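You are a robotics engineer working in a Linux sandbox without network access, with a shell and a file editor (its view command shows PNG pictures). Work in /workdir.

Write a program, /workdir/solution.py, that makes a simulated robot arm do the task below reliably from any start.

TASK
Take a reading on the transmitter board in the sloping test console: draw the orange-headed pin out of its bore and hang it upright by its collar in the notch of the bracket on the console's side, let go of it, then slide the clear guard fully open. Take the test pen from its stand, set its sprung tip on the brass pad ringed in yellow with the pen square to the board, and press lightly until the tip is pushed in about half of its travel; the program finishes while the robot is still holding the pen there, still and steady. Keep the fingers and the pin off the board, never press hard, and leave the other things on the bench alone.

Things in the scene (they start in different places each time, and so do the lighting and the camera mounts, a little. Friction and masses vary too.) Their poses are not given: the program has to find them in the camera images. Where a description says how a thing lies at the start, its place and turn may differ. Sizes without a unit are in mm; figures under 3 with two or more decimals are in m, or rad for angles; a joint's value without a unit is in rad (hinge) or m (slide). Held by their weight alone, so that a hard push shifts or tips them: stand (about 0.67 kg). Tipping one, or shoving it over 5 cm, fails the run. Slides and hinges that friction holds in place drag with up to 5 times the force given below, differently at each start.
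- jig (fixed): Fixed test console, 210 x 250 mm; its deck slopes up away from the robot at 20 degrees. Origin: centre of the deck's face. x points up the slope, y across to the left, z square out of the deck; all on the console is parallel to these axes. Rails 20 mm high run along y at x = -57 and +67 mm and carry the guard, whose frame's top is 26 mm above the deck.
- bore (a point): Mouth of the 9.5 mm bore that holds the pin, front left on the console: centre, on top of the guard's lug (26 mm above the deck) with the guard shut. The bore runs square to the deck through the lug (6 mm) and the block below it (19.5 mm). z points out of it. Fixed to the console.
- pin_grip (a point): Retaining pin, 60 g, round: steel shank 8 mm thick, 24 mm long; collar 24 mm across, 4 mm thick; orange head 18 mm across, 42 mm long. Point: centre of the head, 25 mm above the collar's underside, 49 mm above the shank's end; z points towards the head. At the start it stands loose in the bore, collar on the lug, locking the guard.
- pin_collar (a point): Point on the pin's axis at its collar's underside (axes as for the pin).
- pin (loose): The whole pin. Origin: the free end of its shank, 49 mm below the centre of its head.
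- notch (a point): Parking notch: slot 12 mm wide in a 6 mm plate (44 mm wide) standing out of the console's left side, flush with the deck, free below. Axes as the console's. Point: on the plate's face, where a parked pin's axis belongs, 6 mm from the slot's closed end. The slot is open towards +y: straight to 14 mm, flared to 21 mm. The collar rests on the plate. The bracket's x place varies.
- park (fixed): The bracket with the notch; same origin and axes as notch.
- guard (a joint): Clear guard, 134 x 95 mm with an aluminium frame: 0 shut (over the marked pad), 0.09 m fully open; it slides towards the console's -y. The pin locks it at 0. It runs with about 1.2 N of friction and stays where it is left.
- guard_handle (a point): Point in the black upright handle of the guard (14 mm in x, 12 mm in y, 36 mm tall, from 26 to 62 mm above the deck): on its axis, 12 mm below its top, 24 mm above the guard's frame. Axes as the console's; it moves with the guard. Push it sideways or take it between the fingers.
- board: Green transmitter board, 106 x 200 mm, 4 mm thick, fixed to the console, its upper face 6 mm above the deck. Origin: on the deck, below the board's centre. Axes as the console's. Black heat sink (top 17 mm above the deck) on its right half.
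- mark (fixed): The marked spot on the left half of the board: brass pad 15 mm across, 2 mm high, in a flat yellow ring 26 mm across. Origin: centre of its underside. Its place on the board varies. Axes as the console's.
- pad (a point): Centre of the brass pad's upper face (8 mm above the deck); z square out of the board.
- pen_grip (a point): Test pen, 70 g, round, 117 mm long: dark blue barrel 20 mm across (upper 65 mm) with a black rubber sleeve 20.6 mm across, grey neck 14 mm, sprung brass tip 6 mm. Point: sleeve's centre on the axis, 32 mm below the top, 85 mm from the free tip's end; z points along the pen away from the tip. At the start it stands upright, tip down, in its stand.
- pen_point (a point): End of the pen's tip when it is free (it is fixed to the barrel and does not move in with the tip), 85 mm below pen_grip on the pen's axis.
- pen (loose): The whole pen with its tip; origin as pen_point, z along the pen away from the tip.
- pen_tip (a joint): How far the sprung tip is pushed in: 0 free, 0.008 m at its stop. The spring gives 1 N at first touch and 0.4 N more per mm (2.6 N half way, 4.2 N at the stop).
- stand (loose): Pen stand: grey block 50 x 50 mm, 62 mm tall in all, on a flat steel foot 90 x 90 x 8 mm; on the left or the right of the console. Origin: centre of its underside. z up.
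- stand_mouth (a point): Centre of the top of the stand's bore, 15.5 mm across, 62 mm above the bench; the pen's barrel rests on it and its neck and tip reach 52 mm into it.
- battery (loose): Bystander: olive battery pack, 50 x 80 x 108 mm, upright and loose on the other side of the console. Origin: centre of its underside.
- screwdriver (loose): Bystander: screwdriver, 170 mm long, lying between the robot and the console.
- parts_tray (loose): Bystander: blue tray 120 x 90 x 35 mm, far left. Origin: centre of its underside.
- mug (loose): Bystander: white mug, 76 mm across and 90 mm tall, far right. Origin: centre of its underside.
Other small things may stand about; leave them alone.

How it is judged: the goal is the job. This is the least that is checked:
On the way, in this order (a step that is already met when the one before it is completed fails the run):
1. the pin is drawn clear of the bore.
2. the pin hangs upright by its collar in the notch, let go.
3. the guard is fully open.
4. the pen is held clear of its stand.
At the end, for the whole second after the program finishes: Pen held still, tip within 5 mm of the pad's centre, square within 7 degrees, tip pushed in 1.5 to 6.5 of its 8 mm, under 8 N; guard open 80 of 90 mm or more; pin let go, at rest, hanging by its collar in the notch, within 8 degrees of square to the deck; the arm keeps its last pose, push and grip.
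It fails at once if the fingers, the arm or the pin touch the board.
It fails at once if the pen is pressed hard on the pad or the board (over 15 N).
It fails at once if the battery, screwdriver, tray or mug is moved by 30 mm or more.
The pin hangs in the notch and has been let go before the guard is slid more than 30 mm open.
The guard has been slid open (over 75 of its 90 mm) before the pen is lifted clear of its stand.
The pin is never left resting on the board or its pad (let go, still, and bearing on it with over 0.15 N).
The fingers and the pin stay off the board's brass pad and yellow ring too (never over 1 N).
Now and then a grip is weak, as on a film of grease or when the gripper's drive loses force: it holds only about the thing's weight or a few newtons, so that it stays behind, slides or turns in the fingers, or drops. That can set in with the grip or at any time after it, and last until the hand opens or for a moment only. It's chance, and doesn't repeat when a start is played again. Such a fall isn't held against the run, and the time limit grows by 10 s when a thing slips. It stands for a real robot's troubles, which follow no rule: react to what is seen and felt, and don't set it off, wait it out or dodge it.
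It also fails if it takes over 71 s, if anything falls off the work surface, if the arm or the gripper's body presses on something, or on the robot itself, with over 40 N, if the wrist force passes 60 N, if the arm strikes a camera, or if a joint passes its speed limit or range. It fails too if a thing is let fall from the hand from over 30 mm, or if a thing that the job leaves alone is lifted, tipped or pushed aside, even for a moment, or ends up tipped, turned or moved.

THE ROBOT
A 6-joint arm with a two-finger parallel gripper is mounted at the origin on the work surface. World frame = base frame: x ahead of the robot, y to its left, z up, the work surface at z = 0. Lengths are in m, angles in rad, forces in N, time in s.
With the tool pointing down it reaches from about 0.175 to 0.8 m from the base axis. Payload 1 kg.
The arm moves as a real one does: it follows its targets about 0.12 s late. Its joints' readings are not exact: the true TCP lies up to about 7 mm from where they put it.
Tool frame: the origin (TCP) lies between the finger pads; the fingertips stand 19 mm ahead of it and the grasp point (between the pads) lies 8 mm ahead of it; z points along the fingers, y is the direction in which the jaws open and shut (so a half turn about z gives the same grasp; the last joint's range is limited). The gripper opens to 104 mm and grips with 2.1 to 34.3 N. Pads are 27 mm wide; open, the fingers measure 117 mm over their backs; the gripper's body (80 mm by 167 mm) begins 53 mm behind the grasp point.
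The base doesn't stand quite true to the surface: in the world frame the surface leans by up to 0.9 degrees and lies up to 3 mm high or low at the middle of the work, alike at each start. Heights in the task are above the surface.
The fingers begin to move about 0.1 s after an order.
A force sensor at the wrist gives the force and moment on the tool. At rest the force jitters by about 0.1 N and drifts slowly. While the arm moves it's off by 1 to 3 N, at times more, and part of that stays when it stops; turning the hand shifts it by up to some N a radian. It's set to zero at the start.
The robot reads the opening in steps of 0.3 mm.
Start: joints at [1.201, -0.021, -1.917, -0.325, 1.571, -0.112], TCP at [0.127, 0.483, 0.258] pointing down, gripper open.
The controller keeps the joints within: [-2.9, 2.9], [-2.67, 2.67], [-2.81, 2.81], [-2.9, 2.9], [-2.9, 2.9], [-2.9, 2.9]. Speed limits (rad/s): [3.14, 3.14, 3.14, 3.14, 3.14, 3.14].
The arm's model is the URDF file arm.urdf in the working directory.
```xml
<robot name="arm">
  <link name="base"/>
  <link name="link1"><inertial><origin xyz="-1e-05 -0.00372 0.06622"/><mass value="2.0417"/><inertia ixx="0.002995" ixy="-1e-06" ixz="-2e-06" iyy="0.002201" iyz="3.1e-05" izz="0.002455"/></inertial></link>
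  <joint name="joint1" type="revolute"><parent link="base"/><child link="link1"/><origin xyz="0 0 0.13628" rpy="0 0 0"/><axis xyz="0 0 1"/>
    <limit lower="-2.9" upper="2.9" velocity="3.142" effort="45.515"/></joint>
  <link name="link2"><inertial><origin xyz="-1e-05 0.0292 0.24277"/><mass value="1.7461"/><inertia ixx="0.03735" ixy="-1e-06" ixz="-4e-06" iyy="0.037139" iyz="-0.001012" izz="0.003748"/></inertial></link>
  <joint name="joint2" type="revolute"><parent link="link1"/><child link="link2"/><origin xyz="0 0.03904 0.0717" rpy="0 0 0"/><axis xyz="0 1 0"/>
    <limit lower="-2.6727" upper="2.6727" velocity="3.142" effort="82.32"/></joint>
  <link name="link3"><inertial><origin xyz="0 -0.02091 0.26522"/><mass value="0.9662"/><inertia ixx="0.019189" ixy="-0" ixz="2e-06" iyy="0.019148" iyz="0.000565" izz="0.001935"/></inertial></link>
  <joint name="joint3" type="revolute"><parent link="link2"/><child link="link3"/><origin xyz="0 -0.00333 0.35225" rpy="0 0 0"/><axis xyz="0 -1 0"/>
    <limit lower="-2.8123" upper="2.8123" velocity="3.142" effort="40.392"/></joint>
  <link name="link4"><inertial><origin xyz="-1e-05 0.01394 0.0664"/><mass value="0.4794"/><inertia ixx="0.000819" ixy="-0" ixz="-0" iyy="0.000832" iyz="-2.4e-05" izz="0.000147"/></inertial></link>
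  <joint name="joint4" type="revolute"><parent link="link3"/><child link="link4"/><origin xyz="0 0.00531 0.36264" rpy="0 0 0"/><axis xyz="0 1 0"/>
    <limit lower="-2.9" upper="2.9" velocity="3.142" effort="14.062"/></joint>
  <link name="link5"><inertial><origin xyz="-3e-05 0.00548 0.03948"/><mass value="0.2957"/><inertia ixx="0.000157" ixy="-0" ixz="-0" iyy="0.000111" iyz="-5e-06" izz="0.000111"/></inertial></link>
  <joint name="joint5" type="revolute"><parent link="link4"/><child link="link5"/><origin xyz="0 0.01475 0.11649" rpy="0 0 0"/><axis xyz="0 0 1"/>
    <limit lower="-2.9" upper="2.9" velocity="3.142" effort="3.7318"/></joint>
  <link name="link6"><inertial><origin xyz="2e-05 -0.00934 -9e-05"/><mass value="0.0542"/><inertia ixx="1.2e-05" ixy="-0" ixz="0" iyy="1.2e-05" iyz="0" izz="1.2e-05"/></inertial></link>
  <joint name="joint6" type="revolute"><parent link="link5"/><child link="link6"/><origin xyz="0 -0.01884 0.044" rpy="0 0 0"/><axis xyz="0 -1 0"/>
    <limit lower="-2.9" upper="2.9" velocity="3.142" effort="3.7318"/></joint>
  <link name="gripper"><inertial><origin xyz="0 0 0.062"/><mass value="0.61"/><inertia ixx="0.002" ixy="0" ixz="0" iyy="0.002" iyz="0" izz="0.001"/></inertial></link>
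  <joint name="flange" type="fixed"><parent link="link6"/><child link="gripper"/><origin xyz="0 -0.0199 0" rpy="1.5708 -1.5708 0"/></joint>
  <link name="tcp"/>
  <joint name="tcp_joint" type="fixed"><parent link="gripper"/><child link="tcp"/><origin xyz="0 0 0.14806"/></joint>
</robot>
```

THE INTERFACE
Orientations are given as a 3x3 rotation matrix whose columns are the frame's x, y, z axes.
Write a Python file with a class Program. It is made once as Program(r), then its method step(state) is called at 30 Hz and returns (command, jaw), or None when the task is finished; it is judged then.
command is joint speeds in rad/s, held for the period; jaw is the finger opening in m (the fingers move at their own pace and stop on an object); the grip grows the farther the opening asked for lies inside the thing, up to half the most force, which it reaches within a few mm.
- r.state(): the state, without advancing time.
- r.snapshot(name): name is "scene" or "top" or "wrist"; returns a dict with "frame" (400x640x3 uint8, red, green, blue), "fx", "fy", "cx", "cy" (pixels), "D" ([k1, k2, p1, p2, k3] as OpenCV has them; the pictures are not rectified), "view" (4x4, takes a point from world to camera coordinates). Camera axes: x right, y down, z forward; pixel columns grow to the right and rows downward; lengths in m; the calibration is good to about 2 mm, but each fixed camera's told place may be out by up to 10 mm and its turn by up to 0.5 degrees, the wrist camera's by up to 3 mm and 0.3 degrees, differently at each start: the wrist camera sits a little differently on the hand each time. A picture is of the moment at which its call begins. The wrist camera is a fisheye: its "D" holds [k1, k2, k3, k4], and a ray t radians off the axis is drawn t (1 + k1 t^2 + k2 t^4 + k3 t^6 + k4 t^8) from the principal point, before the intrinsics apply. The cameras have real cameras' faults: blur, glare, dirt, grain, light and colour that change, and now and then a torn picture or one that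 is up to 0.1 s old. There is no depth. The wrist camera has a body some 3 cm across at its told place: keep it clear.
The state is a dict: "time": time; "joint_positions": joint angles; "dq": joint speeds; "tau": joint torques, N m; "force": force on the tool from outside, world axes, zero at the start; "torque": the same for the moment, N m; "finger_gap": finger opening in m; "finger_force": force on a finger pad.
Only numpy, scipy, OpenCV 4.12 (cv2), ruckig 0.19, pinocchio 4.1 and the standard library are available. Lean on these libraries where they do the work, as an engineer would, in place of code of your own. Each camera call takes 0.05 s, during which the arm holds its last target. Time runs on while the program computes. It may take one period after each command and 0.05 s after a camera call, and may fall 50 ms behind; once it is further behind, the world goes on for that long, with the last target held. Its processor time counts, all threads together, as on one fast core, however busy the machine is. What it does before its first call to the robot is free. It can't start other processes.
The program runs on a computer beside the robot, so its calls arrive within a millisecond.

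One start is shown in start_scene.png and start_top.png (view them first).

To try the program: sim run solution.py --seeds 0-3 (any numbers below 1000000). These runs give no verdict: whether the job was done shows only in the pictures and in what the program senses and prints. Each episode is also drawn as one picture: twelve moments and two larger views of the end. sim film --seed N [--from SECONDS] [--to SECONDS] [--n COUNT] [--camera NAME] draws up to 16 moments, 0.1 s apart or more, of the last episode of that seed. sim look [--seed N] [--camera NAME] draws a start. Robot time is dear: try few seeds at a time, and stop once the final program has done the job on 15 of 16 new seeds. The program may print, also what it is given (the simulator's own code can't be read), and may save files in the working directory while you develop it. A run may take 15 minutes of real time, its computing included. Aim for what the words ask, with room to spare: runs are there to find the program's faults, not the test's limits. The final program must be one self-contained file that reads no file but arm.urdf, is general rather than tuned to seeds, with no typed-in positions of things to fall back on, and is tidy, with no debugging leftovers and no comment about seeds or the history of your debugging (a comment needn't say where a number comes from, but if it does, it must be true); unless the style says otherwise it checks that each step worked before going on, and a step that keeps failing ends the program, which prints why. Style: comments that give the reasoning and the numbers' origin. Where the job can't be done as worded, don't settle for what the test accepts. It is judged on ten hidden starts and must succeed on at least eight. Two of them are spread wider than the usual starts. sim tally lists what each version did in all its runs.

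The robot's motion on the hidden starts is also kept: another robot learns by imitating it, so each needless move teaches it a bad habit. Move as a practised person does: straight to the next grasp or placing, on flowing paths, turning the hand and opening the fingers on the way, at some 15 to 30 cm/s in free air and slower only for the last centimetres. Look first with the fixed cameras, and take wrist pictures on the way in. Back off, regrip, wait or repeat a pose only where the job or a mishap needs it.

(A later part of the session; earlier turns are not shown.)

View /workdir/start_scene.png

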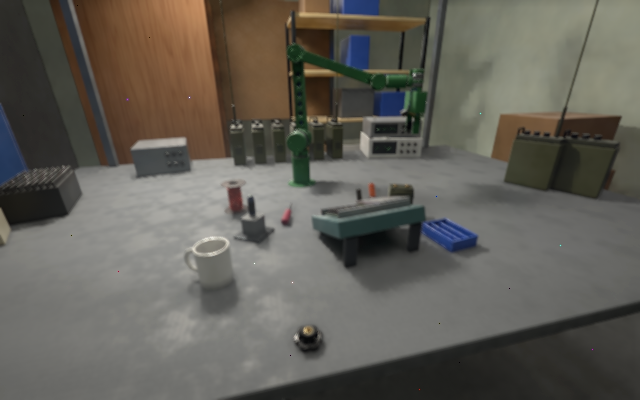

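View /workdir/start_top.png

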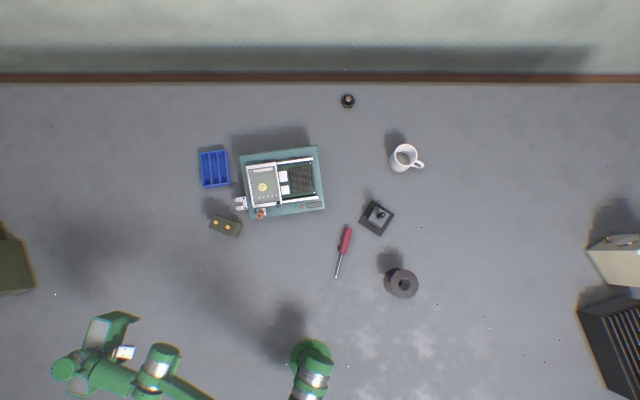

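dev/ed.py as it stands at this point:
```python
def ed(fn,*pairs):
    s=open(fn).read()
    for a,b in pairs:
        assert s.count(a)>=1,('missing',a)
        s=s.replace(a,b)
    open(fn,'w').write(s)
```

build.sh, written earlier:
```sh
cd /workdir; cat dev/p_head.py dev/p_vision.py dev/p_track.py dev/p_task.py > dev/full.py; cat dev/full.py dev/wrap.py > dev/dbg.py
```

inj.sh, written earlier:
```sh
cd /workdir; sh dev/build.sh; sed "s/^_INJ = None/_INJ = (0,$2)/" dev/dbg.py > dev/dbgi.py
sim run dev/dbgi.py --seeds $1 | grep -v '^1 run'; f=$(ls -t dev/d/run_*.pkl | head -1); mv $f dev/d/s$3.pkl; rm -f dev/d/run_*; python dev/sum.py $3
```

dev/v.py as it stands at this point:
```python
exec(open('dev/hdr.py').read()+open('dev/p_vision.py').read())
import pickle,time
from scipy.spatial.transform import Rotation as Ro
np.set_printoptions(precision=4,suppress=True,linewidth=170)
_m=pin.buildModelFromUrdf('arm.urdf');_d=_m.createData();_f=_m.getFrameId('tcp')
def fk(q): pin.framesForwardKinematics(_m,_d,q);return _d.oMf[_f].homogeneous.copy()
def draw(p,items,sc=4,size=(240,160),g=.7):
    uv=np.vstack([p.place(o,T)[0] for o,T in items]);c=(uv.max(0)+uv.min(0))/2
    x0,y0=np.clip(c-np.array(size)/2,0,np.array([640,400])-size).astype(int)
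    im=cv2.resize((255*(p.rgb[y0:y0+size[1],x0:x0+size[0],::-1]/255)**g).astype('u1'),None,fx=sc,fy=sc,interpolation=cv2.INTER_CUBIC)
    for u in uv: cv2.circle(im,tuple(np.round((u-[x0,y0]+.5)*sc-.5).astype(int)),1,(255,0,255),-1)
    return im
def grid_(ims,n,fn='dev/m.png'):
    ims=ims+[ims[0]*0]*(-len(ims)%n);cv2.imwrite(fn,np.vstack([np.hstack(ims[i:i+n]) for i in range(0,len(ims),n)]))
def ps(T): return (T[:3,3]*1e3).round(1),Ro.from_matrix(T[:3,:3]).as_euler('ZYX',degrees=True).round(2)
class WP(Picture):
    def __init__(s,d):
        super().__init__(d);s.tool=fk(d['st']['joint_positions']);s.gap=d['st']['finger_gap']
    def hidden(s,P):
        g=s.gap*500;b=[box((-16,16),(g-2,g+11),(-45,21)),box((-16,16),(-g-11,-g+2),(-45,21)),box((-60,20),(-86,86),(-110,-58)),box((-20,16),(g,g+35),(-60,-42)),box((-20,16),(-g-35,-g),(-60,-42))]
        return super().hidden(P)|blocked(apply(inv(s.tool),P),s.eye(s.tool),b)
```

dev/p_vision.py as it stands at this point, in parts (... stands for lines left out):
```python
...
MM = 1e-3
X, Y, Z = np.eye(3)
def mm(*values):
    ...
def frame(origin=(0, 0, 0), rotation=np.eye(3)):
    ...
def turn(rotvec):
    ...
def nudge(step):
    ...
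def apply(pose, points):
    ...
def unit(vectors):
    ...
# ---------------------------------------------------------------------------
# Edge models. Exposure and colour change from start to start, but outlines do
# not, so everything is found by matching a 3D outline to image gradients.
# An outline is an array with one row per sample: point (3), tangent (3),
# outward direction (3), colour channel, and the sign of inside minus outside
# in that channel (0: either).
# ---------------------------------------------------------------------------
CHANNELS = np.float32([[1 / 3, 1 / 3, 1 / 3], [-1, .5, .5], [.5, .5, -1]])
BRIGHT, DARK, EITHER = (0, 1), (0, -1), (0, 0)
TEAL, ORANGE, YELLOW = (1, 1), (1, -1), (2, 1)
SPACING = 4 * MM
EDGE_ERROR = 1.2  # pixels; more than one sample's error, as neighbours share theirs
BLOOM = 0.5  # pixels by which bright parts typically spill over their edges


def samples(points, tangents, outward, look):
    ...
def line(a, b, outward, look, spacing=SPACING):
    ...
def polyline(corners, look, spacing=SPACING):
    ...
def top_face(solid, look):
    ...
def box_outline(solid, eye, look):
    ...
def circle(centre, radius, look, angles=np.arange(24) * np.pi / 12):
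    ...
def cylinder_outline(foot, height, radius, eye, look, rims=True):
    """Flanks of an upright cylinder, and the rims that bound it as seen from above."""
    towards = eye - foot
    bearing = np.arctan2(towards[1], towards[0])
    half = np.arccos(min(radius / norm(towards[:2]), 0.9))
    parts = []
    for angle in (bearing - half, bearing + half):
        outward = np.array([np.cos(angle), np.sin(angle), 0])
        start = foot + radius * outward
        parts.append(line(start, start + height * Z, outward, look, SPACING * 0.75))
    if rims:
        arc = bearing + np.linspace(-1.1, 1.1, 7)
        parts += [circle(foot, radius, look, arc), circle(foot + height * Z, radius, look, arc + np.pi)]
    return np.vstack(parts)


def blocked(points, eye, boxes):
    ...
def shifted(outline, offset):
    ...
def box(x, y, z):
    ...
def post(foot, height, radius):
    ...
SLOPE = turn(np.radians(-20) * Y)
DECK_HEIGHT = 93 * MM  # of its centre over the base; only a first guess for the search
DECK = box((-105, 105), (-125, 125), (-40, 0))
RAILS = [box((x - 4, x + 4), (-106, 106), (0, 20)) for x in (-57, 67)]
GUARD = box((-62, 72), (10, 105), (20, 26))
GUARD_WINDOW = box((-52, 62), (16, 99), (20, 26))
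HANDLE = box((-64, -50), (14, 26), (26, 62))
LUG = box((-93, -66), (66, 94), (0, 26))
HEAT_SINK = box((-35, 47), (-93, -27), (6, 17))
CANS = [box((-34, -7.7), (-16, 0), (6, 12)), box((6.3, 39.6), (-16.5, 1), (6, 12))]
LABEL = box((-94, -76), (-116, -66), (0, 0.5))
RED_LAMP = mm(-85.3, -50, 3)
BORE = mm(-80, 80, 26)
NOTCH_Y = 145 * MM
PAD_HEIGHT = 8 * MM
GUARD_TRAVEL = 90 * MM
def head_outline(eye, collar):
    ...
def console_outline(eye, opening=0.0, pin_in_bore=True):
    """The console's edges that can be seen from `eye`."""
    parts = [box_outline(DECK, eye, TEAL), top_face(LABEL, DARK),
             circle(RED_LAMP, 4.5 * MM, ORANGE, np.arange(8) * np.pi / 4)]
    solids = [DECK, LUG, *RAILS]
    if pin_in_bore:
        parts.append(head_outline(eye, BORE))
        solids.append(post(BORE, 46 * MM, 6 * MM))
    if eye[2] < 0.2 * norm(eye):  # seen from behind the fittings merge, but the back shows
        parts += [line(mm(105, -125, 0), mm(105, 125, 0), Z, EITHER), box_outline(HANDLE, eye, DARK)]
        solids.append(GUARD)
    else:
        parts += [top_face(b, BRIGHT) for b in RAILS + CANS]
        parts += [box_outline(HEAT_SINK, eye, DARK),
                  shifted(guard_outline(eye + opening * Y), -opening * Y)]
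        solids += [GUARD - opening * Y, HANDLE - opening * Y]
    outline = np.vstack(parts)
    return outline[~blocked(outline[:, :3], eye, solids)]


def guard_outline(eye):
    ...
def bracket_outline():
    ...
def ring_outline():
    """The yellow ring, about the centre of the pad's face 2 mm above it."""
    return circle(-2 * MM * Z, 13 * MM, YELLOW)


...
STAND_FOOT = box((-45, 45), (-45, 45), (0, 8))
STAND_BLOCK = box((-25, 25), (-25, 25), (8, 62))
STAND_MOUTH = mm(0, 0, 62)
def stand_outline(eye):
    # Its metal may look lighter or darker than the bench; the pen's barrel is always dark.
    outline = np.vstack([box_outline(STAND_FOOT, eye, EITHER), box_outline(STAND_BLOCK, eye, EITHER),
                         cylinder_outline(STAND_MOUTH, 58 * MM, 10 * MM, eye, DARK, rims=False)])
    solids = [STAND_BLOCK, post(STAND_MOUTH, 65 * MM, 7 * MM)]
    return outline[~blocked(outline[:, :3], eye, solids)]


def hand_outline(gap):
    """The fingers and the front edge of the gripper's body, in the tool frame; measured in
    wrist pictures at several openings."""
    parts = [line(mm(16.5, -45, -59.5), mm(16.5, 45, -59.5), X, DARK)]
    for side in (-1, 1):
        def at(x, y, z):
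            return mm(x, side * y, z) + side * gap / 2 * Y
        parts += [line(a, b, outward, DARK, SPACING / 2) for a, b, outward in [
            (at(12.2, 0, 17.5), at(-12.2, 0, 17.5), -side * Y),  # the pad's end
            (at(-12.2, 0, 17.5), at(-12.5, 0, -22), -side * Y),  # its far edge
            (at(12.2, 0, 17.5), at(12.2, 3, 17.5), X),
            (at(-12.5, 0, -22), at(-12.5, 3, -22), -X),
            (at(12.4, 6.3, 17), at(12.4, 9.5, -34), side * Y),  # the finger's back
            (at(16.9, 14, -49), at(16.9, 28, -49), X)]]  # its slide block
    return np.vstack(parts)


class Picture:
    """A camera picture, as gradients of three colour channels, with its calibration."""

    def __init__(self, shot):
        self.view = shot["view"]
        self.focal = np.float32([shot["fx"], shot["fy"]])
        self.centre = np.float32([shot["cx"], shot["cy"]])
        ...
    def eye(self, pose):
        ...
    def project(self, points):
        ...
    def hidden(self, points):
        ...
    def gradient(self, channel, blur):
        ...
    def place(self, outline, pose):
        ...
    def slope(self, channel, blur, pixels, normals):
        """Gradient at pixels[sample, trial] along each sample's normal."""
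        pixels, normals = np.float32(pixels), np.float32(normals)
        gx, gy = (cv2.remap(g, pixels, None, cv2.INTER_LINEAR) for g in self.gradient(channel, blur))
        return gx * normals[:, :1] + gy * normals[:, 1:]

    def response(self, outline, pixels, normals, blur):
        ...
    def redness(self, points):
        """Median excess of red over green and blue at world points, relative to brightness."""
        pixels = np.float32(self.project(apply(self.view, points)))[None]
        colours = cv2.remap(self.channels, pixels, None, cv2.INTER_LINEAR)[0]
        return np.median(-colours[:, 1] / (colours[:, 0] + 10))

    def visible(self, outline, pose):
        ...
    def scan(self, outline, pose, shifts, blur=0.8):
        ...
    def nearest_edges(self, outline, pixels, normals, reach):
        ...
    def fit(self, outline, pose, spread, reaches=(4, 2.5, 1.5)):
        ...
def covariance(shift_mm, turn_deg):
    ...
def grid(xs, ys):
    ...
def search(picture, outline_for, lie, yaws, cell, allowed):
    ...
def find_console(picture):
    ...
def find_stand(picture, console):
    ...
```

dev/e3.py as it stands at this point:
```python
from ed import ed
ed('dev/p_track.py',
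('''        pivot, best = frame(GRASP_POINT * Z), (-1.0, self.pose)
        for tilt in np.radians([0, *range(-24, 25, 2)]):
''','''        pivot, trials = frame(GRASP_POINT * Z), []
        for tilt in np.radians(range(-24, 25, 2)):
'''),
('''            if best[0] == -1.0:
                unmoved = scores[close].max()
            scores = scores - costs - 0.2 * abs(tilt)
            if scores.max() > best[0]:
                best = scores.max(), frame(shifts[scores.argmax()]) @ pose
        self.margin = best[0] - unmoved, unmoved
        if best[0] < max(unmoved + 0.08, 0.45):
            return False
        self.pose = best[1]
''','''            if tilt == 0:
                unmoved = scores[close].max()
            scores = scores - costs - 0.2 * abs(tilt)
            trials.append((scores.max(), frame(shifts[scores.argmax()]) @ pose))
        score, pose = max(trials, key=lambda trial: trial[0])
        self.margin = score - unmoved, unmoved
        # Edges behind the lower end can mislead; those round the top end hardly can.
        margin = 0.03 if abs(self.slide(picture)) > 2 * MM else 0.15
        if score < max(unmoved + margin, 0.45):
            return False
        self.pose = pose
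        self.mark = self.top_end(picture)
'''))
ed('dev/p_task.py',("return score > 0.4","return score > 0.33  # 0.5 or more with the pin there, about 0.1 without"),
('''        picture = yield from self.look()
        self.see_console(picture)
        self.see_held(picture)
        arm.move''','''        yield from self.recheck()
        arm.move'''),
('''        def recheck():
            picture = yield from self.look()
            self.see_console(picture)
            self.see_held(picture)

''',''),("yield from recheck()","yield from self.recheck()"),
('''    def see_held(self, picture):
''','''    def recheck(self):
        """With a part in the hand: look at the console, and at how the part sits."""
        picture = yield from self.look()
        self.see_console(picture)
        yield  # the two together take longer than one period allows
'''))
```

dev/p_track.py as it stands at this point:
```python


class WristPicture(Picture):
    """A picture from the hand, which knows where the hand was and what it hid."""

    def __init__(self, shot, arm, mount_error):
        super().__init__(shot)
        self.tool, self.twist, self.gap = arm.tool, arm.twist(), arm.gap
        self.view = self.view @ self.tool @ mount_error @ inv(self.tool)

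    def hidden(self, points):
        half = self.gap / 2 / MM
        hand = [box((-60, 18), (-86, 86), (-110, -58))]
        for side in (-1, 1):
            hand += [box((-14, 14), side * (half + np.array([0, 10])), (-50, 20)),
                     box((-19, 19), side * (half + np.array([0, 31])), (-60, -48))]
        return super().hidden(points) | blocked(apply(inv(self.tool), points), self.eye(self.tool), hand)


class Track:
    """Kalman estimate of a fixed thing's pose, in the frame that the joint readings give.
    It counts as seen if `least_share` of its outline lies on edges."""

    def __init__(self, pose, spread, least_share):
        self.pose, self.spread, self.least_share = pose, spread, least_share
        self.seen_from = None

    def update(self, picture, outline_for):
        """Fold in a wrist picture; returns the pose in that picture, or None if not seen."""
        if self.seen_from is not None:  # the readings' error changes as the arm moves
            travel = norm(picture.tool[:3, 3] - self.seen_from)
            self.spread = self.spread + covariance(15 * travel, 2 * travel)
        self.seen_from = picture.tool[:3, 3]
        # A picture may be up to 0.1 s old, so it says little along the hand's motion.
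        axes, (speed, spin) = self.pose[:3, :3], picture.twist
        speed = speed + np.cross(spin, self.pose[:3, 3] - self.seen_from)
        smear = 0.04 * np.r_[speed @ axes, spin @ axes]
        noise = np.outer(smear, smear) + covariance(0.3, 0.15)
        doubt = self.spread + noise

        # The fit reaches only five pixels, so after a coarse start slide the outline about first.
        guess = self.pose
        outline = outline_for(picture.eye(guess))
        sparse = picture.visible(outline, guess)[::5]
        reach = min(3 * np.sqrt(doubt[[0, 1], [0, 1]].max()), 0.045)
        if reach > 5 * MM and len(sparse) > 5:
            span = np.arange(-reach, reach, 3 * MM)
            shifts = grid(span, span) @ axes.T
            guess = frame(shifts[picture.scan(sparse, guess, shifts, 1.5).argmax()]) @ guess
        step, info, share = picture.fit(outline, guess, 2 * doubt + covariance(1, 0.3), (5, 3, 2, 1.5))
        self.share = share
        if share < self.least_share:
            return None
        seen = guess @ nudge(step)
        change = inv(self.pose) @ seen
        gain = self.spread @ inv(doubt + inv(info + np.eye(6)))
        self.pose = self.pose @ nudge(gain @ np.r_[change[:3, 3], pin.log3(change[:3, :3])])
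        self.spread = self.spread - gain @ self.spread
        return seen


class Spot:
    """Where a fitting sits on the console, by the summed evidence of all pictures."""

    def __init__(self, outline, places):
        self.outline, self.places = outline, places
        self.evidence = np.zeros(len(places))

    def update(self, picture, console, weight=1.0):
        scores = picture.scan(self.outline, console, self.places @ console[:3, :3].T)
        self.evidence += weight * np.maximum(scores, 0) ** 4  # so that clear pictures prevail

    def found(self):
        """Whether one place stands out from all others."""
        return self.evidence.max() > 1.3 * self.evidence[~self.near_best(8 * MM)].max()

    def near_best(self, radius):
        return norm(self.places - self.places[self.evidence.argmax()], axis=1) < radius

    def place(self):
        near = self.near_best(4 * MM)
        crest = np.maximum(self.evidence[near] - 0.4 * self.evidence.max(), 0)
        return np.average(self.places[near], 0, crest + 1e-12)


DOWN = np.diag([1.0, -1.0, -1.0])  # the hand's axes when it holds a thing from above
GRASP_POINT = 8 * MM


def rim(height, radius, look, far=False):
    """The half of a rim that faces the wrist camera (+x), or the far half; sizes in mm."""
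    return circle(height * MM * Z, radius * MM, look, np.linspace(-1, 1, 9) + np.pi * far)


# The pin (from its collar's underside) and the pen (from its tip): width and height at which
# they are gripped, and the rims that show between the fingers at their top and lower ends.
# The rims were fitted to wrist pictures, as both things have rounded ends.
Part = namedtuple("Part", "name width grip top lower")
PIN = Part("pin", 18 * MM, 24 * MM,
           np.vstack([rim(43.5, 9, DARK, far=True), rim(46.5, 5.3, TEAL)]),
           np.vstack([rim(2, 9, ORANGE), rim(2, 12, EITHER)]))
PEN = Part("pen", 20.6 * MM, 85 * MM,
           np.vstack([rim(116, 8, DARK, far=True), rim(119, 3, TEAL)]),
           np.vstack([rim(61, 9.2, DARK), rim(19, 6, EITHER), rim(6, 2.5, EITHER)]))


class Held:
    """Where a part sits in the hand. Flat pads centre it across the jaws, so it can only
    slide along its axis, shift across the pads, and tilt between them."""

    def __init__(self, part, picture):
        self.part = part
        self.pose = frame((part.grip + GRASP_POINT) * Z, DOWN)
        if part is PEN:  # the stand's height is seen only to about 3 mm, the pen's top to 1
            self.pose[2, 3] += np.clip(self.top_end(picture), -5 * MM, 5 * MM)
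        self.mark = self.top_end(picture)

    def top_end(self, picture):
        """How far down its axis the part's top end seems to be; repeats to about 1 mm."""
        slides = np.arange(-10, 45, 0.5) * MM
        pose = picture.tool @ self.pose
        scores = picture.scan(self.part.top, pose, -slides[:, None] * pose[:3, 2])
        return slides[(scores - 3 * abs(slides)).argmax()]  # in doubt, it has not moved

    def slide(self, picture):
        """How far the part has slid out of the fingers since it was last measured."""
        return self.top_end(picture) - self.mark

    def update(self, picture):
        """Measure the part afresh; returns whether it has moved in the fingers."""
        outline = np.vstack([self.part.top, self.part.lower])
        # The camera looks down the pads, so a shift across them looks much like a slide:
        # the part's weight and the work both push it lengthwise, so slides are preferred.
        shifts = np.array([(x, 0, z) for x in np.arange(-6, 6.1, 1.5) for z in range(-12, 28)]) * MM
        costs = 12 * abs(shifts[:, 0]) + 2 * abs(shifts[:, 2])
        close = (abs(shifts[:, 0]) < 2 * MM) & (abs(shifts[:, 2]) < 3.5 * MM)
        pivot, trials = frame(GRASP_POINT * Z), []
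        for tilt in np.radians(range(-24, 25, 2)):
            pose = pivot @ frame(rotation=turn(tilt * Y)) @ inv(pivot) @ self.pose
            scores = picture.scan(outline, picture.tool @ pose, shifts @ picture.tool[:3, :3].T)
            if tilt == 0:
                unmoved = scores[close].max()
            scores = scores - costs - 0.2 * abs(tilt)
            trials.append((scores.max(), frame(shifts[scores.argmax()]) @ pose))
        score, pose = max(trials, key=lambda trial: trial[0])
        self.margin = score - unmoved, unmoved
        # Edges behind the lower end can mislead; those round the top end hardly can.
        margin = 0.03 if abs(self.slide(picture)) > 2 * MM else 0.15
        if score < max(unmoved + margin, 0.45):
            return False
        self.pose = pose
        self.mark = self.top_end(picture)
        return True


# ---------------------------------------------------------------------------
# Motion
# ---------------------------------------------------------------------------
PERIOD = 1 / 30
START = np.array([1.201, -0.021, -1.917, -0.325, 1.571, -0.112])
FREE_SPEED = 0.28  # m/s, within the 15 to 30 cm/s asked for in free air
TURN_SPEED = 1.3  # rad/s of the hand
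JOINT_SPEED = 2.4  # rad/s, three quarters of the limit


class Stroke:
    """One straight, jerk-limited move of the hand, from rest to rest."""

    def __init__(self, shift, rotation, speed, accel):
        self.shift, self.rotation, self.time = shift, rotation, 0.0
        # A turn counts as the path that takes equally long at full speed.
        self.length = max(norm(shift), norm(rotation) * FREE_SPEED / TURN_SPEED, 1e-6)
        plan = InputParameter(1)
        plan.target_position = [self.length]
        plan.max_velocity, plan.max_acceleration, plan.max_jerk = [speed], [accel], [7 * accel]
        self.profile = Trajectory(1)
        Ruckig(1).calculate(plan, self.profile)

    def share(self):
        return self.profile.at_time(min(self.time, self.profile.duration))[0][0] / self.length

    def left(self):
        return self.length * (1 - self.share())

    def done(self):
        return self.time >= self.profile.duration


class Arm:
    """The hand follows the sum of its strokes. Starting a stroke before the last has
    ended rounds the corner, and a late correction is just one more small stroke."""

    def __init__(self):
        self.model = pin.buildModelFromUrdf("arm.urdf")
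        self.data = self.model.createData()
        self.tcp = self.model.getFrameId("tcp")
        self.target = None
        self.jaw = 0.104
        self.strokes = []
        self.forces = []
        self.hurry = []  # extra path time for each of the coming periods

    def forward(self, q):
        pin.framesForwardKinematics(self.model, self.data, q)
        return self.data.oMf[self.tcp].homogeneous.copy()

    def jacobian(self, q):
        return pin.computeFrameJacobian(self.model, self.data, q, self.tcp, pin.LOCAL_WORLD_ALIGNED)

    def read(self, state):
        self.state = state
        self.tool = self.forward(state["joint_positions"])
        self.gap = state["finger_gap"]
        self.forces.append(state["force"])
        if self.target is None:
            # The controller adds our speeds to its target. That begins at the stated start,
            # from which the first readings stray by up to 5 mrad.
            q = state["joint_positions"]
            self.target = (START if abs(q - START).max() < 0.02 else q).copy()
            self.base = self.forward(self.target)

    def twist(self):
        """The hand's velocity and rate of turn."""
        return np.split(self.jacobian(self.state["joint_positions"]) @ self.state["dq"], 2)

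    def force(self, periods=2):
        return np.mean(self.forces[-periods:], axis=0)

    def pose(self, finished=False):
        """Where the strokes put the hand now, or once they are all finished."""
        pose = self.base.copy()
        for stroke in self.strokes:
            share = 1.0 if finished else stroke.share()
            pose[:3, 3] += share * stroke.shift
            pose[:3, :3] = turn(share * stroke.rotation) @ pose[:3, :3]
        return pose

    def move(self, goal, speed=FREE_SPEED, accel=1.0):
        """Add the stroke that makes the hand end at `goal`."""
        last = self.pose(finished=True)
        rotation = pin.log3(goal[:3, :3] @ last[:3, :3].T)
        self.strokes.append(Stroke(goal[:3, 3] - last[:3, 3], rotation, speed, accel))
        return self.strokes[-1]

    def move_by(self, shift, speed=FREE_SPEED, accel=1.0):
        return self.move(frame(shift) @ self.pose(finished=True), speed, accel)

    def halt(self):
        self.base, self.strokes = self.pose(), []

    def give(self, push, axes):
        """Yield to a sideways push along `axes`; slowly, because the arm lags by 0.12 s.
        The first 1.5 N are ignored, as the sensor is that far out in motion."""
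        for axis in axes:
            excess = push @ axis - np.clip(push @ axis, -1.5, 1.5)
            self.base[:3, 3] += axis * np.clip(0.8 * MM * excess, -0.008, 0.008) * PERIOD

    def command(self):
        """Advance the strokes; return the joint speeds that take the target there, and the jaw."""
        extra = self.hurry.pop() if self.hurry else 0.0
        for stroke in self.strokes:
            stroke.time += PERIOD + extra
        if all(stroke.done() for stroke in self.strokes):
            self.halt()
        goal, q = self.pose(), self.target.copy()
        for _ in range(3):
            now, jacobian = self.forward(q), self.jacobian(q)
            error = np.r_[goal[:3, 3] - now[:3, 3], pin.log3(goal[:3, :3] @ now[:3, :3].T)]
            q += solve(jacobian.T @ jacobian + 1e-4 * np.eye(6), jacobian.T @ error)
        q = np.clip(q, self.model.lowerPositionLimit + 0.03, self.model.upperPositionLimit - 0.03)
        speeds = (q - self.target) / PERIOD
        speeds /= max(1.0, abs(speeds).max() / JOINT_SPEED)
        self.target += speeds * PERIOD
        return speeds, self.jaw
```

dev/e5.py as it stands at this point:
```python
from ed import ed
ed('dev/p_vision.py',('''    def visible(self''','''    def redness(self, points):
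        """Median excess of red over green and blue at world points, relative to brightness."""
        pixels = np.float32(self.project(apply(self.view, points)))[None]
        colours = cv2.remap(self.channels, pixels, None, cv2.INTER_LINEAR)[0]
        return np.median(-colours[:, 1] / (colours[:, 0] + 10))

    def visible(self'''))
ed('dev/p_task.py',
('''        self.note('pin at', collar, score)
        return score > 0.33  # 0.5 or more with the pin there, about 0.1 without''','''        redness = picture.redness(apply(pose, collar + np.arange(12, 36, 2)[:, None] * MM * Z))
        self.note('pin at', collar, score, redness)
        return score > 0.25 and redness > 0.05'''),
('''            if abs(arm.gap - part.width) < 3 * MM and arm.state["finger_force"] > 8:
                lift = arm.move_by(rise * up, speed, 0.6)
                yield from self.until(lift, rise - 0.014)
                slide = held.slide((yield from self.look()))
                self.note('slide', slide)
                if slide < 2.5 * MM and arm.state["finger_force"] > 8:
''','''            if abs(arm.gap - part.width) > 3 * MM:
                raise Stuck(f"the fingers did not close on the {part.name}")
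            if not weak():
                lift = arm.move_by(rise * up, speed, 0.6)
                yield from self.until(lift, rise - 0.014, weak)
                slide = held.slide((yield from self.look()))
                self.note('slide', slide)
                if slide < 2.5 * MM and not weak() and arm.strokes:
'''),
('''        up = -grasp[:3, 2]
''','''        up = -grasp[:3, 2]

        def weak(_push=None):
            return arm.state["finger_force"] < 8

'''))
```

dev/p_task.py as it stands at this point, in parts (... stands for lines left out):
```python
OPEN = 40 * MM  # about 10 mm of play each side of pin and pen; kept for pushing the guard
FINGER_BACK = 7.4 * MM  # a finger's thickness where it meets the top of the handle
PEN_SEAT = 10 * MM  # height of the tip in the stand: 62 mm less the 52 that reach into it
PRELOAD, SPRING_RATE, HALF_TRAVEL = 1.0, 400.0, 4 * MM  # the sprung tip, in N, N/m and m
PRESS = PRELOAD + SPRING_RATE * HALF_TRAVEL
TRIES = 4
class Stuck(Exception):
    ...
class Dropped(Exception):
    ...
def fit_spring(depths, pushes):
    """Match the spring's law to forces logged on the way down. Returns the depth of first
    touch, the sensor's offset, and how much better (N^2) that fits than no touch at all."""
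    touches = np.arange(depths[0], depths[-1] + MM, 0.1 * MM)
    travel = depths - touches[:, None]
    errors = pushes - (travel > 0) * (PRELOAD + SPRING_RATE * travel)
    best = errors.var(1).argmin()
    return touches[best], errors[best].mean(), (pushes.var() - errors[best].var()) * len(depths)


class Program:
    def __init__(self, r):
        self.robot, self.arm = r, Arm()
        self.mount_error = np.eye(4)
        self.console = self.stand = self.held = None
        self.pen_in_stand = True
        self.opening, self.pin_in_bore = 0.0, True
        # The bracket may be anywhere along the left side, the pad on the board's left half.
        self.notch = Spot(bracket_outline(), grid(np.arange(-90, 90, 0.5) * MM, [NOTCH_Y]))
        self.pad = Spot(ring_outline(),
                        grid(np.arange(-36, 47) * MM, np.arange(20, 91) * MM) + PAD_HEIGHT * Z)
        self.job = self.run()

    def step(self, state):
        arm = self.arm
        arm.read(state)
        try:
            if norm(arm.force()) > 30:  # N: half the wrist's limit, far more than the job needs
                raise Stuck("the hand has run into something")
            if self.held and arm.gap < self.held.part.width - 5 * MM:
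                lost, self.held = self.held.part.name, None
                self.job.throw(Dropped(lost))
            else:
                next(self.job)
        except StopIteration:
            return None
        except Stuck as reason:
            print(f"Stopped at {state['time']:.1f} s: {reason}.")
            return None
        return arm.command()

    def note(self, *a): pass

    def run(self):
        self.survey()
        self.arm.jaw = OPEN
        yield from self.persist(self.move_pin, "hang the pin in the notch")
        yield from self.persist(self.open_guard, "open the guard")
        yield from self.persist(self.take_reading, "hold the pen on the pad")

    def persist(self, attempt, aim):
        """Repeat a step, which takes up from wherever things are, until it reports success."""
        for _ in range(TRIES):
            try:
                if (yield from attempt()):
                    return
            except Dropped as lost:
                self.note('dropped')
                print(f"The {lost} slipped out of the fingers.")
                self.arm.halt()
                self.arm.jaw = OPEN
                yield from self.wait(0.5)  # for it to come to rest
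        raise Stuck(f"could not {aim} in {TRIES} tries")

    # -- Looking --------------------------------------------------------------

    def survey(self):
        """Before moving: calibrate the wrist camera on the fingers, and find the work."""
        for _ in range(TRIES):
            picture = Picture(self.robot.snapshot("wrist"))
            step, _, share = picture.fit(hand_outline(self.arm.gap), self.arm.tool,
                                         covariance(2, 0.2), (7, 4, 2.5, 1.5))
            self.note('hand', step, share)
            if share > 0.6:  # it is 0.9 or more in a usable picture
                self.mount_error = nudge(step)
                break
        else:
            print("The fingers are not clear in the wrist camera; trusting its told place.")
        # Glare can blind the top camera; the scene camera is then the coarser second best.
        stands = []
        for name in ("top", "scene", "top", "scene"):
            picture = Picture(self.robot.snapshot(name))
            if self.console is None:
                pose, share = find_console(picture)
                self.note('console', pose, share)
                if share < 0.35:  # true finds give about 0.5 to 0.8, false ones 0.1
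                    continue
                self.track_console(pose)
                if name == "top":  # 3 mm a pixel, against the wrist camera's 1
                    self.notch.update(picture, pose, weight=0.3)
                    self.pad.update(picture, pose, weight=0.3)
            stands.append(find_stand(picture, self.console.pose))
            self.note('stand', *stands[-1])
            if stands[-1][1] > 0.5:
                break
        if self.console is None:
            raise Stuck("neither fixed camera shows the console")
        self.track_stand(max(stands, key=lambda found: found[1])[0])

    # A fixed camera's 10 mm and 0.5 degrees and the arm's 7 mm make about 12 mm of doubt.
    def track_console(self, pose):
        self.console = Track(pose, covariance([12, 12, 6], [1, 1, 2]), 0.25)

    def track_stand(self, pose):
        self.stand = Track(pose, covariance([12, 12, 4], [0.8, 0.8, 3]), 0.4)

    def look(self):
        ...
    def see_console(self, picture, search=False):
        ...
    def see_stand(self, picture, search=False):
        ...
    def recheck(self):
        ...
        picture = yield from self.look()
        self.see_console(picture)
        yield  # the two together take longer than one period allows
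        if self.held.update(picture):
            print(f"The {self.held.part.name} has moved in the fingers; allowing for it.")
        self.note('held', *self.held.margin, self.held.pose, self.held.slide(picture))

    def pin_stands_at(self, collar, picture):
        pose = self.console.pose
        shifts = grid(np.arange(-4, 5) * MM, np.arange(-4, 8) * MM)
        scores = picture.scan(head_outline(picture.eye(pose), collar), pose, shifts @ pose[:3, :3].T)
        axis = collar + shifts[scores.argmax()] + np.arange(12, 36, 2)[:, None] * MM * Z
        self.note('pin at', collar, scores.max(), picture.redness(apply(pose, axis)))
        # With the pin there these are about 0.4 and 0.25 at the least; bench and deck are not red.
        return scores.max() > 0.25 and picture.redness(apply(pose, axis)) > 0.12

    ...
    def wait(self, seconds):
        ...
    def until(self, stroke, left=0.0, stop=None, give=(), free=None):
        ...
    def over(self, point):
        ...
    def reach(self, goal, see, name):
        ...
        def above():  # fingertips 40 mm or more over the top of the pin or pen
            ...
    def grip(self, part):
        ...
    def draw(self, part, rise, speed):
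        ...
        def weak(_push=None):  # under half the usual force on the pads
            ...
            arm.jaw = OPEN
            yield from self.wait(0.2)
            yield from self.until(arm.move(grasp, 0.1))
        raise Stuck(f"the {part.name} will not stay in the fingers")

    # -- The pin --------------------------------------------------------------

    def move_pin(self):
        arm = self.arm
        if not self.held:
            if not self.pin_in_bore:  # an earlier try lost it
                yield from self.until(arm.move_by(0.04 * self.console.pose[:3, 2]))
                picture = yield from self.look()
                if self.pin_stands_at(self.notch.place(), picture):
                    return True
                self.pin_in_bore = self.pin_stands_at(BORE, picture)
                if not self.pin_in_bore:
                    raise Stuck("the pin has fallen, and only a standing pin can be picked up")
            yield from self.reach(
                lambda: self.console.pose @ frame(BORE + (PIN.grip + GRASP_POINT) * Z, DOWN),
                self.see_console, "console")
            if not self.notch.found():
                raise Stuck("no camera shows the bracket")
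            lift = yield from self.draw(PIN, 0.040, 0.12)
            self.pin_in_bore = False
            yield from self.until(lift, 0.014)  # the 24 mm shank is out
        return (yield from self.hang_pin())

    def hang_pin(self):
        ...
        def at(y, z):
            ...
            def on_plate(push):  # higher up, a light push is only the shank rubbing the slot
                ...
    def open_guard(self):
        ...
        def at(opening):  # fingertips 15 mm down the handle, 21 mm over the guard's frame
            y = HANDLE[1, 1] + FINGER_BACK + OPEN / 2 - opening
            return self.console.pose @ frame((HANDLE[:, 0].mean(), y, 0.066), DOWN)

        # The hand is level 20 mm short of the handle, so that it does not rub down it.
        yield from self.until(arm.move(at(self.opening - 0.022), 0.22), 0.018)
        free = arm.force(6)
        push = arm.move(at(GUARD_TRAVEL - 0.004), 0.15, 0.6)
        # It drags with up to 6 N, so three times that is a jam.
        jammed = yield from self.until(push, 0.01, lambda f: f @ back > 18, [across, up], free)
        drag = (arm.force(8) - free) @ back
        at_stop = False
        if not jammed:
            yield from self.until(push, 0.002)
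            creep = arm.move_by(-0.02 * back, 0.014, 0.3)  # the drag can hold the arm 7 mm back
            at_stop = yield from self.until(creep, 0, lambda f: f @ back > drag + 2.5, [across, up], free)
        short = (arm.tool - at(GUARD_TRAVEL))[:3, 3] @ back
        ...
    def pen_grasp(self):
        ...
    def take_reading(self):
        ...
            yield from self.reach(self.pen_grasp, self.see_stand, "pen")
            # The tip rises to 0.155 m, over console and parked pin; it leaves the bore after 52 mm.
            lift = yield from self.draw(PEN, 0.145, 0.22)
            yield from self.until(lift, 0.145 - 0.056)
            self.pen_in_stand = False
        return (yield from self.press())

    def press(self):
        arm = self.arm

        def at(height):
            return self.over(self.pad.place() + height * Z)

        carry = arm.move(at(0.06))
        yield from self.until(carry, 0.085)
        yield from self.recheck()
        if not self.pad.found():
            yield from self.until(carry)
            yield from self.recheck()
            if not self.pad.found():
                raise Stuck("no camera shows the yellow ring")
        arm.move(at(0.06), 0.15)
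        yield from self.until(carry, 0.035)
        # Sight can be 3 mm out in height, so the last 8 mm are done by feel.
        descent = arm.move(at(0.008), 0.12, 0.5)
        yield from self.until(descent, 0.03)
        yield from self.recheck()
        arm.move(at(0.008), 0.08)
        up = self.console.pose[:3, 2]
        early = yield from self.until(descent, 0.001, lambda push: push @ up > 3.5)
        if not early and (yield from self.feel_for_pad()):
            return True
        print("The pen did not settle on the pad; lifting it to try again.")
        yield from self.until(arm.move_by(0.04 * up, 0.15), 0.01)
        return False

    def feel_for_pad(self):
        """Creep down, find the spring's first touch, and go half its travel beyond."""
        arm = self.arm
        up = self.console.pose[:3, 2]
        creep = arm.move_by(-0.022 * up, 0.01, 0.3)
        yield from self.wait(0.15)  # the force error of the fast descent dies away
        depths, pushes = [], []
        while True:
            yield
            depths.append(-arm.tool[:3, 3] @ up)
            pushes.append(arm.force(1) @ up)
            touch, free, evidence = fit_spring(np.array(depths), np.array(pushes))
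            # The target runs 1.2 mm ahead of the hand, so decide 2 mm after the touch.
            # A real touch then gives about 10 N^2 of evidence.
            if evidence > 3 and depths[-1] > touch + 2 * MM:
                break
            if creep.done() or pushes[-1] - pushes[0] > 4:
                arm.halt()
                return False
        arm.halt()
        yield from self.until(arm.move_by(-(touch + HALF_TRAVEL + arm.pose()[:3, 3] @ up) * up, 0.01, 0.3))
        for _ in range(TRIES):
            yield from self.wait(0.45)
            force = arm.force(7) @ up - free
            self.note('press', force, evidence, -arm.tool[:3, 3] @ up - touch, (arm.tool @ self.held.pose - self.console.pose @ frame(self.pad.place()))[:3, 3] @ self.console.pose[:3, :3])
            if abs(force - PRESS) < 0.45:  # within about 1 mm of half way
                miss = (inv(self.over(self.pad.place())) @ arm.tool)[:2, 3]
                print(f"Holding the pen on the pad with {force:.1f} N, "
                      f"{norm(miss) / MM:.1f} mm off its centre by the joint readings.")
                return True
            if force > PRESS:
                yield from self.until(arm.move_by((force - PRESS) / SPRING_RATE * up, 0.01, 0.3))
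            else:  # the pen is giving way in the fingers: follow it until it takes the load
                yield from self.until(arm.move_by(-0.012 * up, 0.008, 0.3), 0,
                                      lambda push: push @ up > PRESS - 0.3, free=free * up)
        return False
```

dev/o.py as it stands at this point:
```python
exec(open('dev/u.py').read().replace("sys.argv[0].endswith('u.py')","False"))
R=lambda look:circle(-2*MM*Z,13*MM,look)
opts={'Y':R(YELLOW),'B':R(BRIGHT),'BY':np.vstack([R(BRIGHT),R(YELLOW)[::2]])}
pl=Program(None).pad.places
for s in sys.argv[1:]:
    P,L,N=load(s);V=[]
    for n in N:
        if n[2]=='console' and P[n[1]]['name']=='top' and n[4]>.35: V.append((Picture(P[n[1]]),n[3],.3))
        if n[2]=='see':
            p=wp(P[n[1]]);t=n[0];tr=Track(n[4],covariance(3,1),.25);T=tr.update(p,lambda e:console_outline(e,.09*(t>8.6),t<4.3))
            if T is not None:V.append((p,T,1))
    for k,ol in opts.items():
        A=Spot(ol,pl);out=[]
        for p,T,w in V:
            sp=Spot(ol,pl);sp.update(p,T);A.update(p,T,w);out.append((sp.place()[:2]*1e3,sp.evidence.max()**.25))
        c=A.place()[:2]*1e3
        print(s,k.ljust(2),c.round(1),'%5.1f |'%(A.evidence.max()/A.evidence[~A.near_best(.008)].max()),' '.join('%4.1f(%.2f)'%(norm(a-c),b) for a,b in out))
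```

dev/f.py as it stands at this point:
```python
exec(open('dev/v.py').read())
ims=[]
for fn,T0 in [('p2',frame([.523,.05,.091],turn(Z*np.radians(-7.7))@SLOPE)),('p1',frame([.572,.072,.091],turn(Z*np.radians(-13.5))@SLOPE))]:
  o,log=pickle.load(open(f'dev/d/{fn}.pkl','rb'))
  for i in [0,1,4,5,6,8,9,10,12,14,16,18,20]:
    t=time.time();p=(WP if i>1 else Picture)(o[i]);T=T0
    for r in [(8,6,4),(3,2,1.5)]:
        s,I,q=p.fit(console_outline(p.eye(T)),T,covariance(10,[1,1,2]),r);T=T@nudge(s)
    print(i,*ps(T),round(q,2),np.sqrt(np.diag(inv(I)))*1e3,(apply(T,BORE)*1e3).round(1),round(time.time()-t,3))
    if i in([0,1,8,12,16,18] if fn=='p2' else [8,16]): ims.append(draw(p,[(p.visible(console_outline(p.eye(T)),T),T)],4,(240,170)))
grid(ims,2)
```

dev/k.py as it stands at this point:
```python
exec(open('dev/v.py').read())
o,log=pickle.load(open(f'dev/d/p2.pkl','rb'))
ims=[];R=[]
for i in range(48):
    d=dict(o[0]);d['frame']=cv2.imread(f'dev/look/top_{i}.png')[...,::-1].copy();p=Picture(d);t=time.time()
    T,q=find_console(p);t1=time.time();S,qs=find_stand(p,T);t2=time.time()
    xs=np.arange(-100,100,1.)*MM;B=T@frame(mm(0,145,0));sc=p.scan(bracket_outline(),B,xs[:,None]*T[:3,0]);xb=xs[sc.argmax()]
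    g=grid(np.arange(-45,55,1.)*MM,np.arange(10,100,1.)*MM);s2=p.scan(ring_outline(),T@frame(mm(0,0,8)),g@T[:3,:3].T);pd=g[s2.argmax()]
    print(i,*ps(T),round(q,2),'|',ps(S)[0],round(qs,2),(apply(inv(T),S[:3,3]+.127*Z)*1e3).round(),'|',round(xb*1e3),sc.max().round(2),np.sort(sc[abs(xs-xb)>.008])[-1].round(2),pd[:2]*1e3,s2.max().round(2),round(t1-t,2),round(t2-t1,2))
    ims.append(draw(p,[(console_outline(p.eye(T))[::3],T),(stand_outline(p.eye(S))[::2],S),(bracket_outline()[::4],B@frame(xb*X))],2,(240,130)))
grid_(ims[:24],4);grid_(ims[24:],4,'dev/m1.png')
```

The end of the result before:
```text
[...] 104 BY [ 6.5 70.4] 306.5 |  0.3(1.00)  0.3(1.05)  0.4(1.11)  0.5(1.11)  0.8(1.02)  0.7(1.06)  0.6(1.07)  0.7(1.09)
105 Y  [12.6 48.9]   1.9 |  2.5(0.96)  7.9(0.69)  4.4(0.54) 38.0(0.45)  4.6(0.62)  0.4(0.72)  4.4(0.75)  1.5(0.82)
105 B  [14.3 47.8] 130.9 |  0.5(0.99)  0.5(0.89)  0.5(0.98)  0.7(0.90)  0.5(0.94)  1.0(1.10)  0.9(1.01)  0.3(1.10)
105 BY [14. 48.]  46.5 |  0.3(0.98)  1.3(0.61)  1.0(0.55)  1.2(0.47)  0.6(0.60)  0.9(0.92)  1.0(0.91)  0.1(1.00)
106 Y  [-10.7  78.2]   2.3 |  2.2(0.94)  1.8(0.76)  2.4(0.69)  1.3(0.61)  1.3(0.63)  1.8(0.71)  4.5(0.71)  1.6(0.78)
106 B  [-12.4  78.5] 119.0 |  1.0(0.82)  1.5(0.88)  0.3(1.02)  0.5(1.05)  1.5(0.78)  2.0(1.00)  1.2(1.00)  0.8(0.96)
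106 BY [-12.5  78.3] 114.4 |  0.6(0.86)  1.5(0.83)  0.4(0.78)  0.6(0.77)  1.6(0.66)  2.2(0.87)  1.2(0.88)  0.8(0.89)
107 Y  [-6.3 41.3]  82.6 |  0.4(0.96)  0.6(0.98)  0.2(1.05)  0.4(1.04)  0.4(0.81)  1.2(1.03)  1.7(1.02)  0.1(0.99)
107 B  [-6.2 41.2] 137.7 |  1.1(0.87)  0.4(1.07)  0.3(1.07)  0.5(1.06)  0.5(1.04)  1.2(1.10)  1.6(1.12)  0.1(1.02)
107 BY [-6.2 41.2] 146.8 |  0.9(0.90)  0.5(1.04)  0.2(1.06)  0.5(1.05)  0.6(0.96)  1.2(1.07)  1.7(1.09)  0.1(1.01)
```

```bash
cd /workdir; cat > dev/e7.py <<'E'
from ed import ed
ed('dev/p_vision.py',
("[[1 / 3, 1 / 3, 1 / 3], [-1, .5, .5], [.5, .5, -1]])","[[1 / 3, 1 / 3, 1 / 3], [-1, 0.5, 0.5]])  # brightness; teal against red"),
("TEAL, ORANGE, YELLOW = (1, 1), (1, -1), (2, 1)","TEAL, ORANGE = (1, 1), (1, -1)"),
('''2 mm above it."""
    return circle(-2 * MM * Z, 13 * MM, YELLOW)''','''2 mm above it. It is the only
    disc of its size on the board, and its brightness keeps a sharp edge when glare pales
    its colour."""
    return circle(-2 * MM * Z, 13 * MM, BRIGHT)'''),
("gradients of three colour channels","gradients of two colour channels"),
("        parts += [circle(foot, radius, look, arc), circle(","        parts += [circle(foot, radius, look, arc),\n                  circle("),
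("Z, EITHER), box_outline(HANDLE","Z, EITHER),\n                  box_outline(HANDLE"),
("eye, EITHER), box_outline(STAND_BLOCK","eye, EITHER),\n                         box_outline(STAND_BLOCK"),
("cv2.INTER_LINEAR) for g in","cv2.INTER_LINEAR)\n                  for g in"))
ed('dev/p_track.py',
("        return super().hidden(points) | blocked(apply(inv(self.tool), points), self.eye(self.tool), hand)","        behind_hand = blocked(apply(inv(self.tool), points), self.eye(self.tool), hand)\n        return super().hidden(points) | behind_hand"),
("covariance(1, 0.3), (5, 3, 2, 1.5))","covariance(1, 0.3),\n                                        (5, 3, 2, 1.5))"))
ed('dev/p_task.py',
("        scores = picture.scan(head_outline(picture.eye(pose), collar), pose, shifts","        head = head_outline(picture.eye(pose), collar)\n        scores = picture.scan(head, pose, shifts"),
("drag + 2.5, [across, up], free)","drag + 2.5,\n                                            [across, up], free)"),
("        yield from self.until(arm.move_by(-(touch + HALF_TRAVEL + arm.pose()[:3, 3] @ up) * up, 0.01, 0.3))","        to_go = touch + HALF_TRAVEL + arm.pose()[:3, 3] @ up\n        yield from self.until(arm.move_by(-to_go * up, 0.01, 0.3))"),
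("stands[-1][1] > 0.5:","stands[-1][1] > 0.42:  # the stand gives 0.45 or more, other things less"),
("    # A fixed camera's 10 mm and 0.5 degrees and the arm's 7 mm make about 12 mm of doubt.\n    def track_console(self, pose):\n","    def track_console(self, pose):\n        # A fixed camera's 10 mm and 0.5 degrees and the arm's 7 mm leave about 12 mm of doubt.\n"),
("        self.pen_in_stand = True\n        self.opening, self.pin_in_bore = 0.0, True\n","        self.opening, self.pin_in_bore, self.pen_in_stand = 0.0, True, True\n"),
("    def pin_stands_at(self, collar, picture):\n",'    def pin_stands_at(self, collar, picture):\n        """Whether the head\'s outline and its colour both show over that point of the console."""\n'),
("    def move_pin(self):\n",'    def move_pin(self):\n        """Take the pin, unless it is still held from an earlier try, and hang it up."""\n'),
("    def press(self):\n",'    def press(self):\n        """Carry the pen over the pad, squaring it on the way, and set it down."""\n'))
E
python dev/e7.py; sh dev/build.sh; cat > dev/o.py <<'E'
exec(open('dev/u.py').read().replace("sys.argv[0].endswith('u.py')","False"))
for s in [0,6,11,14,100,101,103,106]:
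    P,L,N=load(s);a=[n for n in N if n[2]=='see'][1];b=[n for n in N if n[2]=='seestand'][0];t=time.time()
    T,q=find_console(wp(P[a[1]]));S,qs=find_stand(wp(P[b[1]]),a[4]);print(s,(T-a[4])[:3,3]*1e3,round(q,2),(S-b[4])[:3,3]*1e3,round(qs,2),round(time.time()-t,2),end=' ')
    sc=[d for d in P if d['name']=='scene']
    if sc and s==11: p=Picture(sc[0]);print(find_console(p)[1],end='')
    print()
for fn in ['p1','p2']:
    o,_=pickle.load(open(f'dev/d/{fn}.pkl','rb'))
    for i in(0,1): p=Picture(o[i]);T,q=find_console(p);S,qs=find_stand(p,T);print(fn,i,fmt(T),round(q,2),fmt(S),round(qs,2))
R=[]
for i in range(48):
    d=dict(o[0]);d['frame']=cv2.imread(f'dev/look/top_{i}.png')[...,::-1].copy();p=Picture(d);T,q=find_console(p);S,qs=find_stand(p,T)
    F,qf=search(p,stand_outline,frame(),range(0,90,15),.008,lambda x:(abs(apply(inv(T),x)[:,1])>.15)&(norm(x-S[:3,3],axis=1)>.08)&(norm(x,axis=1)<.8));R.append((q,qs,qf))
print(np.sort(R,0).T)
E
python dev/o.py; sh dev/inj.sh 103 "'pen',1.9,999,0.67" i3
```

```text
0 [-0.48  0.06  1.12] 0.45 [ 1.31  4.83 -0.62] 0.58 0.7 
6 [ 0.4  -0.05 -0.95] 0.76 [-0.34  0.65 -0.83] 0.58 0.61 
11 [ 0.61  0.04 -1.3 ] 0.72 [-12.22  12.17  -4.28] 0.35 0.61 0.8210852422277655
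14 [ 0.13 -0.02 -0.33] 0.73 [ 2.71 -6.17 -0.88] 0.86 0.59 
100 [ 0.49 -0.15 -1.02] 0.75 [-0.38 -0.19  1.78] 0.59 0.61 
101 [-0.    0.02 -0.01] 0.74 [2.28 6.82 5.04] 0.66 0.63 
103 [-0.08 -0.01  0.05] 0.76 [ 2.29 -7.03  0.73] 0.72 0.62 
106 [ 0.39 -0.04 -0.81] 0.82 [-0.88  1.86 -0.56] 0.68 0.61 
p1 0 [575.4  79.5  89.9][-17.02 -19.98   0.41] 0.6 [ 417.5 -209.9    1.3][2.1  0.22 0.13] 0.88
p1 1 [560.3  78.6  93.2][-17.18 -19.73   0.15] 0.56 [ 394.  -213.2    0.3][ 2.6  -0.04  0.03] 0.65
p2 0 [531.9  59.1  91.9][ -8.39 -19.82   0.25] 0.71 [ 390.8 -269.5    1.2][62.67 -0.19 -0.11] 0.88
p2 1 [520.4  52.3  86.2][ -7.83 -19.73  -0.32] 0.68 [ 379.4 -273.9   -2.4][61.9  -0.01 -0.11] 0.76
[[0.11 0.49 0.61 0.62 0.62 0.63 0.63 0.64 0.65 0.65 0.65 0.65 0.65 0.65 0.66 0.66 0.66 0.67 0.67 0.68 0.68 0.68 0.69 0.69 0.69 0.69 0.7  0.7  0.7  0.71 0.71 0.71 0.71 0.72 0.72 0.72 0.73 0.73 0.73
  0.74 0.74 0.74 0.74 0.75 0.75 0.76 0.76 0.77]
 [0.36 0.46 0.48 0.52 0.53 0.54 0.55 0.56 0.56 0.57 0.58 0.58 0.6  0.6  0.61 0.62 0.63 0.64 0.66 0.67 0.68 0.68 0.69 0.71 0.72 0.72 0.74 0.74 0.77 0.79 0.79 0.8  0.8  0.81 0.81 0.81 0.81 0.81 0.82
  0.83 0.86 0.88 0.88 0.88 0.89 0.92 0.92 0.93]
 [0.2  0.28 0.29 0.29 0.31 0.32 0.32 0.33 0.33 0.33 0.33 0.33 0.34 0.35 0.35 0.35 0.35 0.36 0.37 0.37 0.37 0.37 0.37 0.38 0.38 0.38 0.38 0.38 0.39 0.39 0.39 0.4  0.4  0.4  0.4  0.41 0.42 0.43 0.43
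  0.45 0.46 0.46 0.46 0.46 0.46 0.47 0.47 0.48]]
seed 103: stopped at 22.12 s: the program stopped with an error, or used up its computing time (22.12 s, 0.37 s of it while the program computed)
  peaks (forces smoothed over 0.04 s; joint_speed as a share of its limit): {'wrist_N': 11.28, 'joint_speed': 0.25}
  printed:
    Traceback (most recent call last):
      File "/workdir/dev/dbgi.py", line 1191, in step
        t = _tm.process_time(); c = super().step(st)
                                    ~~~~~~~~~~~~^^^^
      File "/workdir/dev/dbgi.py", line 764, in step
        next(self.job)
        ~~~~^^^^^^^^^^
      File "/workdir/dev/dbgi.py", line 779, in run
        yield from self.persist(self.take_reading, "hold the pen on the pad")
      File "/workdir/dev/dbgi.py", line 785, in persist
        if (yield from attempt()):
            ^^^^^^^^^^^^^^^^^^^^
      File "/workdir/dev/dbgi.py", line 1104, in take_reading
        return (yield from self.press())
                ^^^^^^^^^^^^^^^^^^^^^^^
      File "/workdir/dev/dbgi.py", line 1130, in press
        if not early and (yield from self.feel_for_pad()):
                          ^^^^^^^^^^^^^^^^^^^^^^^^^^^^^^
      File "/workdir/dev/dbgi.py", line 1147, in feel_for_pad
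        touch, free, evidence = fit_spring(np.array(depths), np.array(pushes))
                                ~~~~~~~~~~^^^^^^^^^^^^^^^^^^^^^^^^^^^^^^^^^^^^
      File "/workdir/dev/dbgi.py", line 738, in fit_spring
        best = errors.var(1).argmin()
    ValueError: attempt to get argmin of an empty sequence
    The pen did not settle on the pad; lifting it to try again.
    The pen did not settle on the pad; lifting it to try again.
    The pen has moved in the fingers; allowing for it.
    The pen has moved in the fingers; allowing for it.
seed 103 drawn, picture: /workdir/pics/film_27_103.png
== i3 T=22.1 Fmax 11.5@9.2 minshare con 0.60 stand 0.63 coarse [0.98, 0.69, 0.88]
    grip 17.5 17.14 32.0 ; slide -0.5 ; held 0.01 0.82 ; seated True [ 0.7  0.7 -0.1] [-0.97 -0.89  1.36] ; pin at 0.85 1.0282 ; guard True 3.60 -0.3 [-5.61  6.09  0.75] ; grip 19.9 17.15 96.0 ; slide -0.5 ; held -0.02 0.78 ; held 0.00 0.89 ; held 0.31 0.14 ; held 0.31 0.14 ; held 0.34 0.13 ; held 0.32 0.17
```

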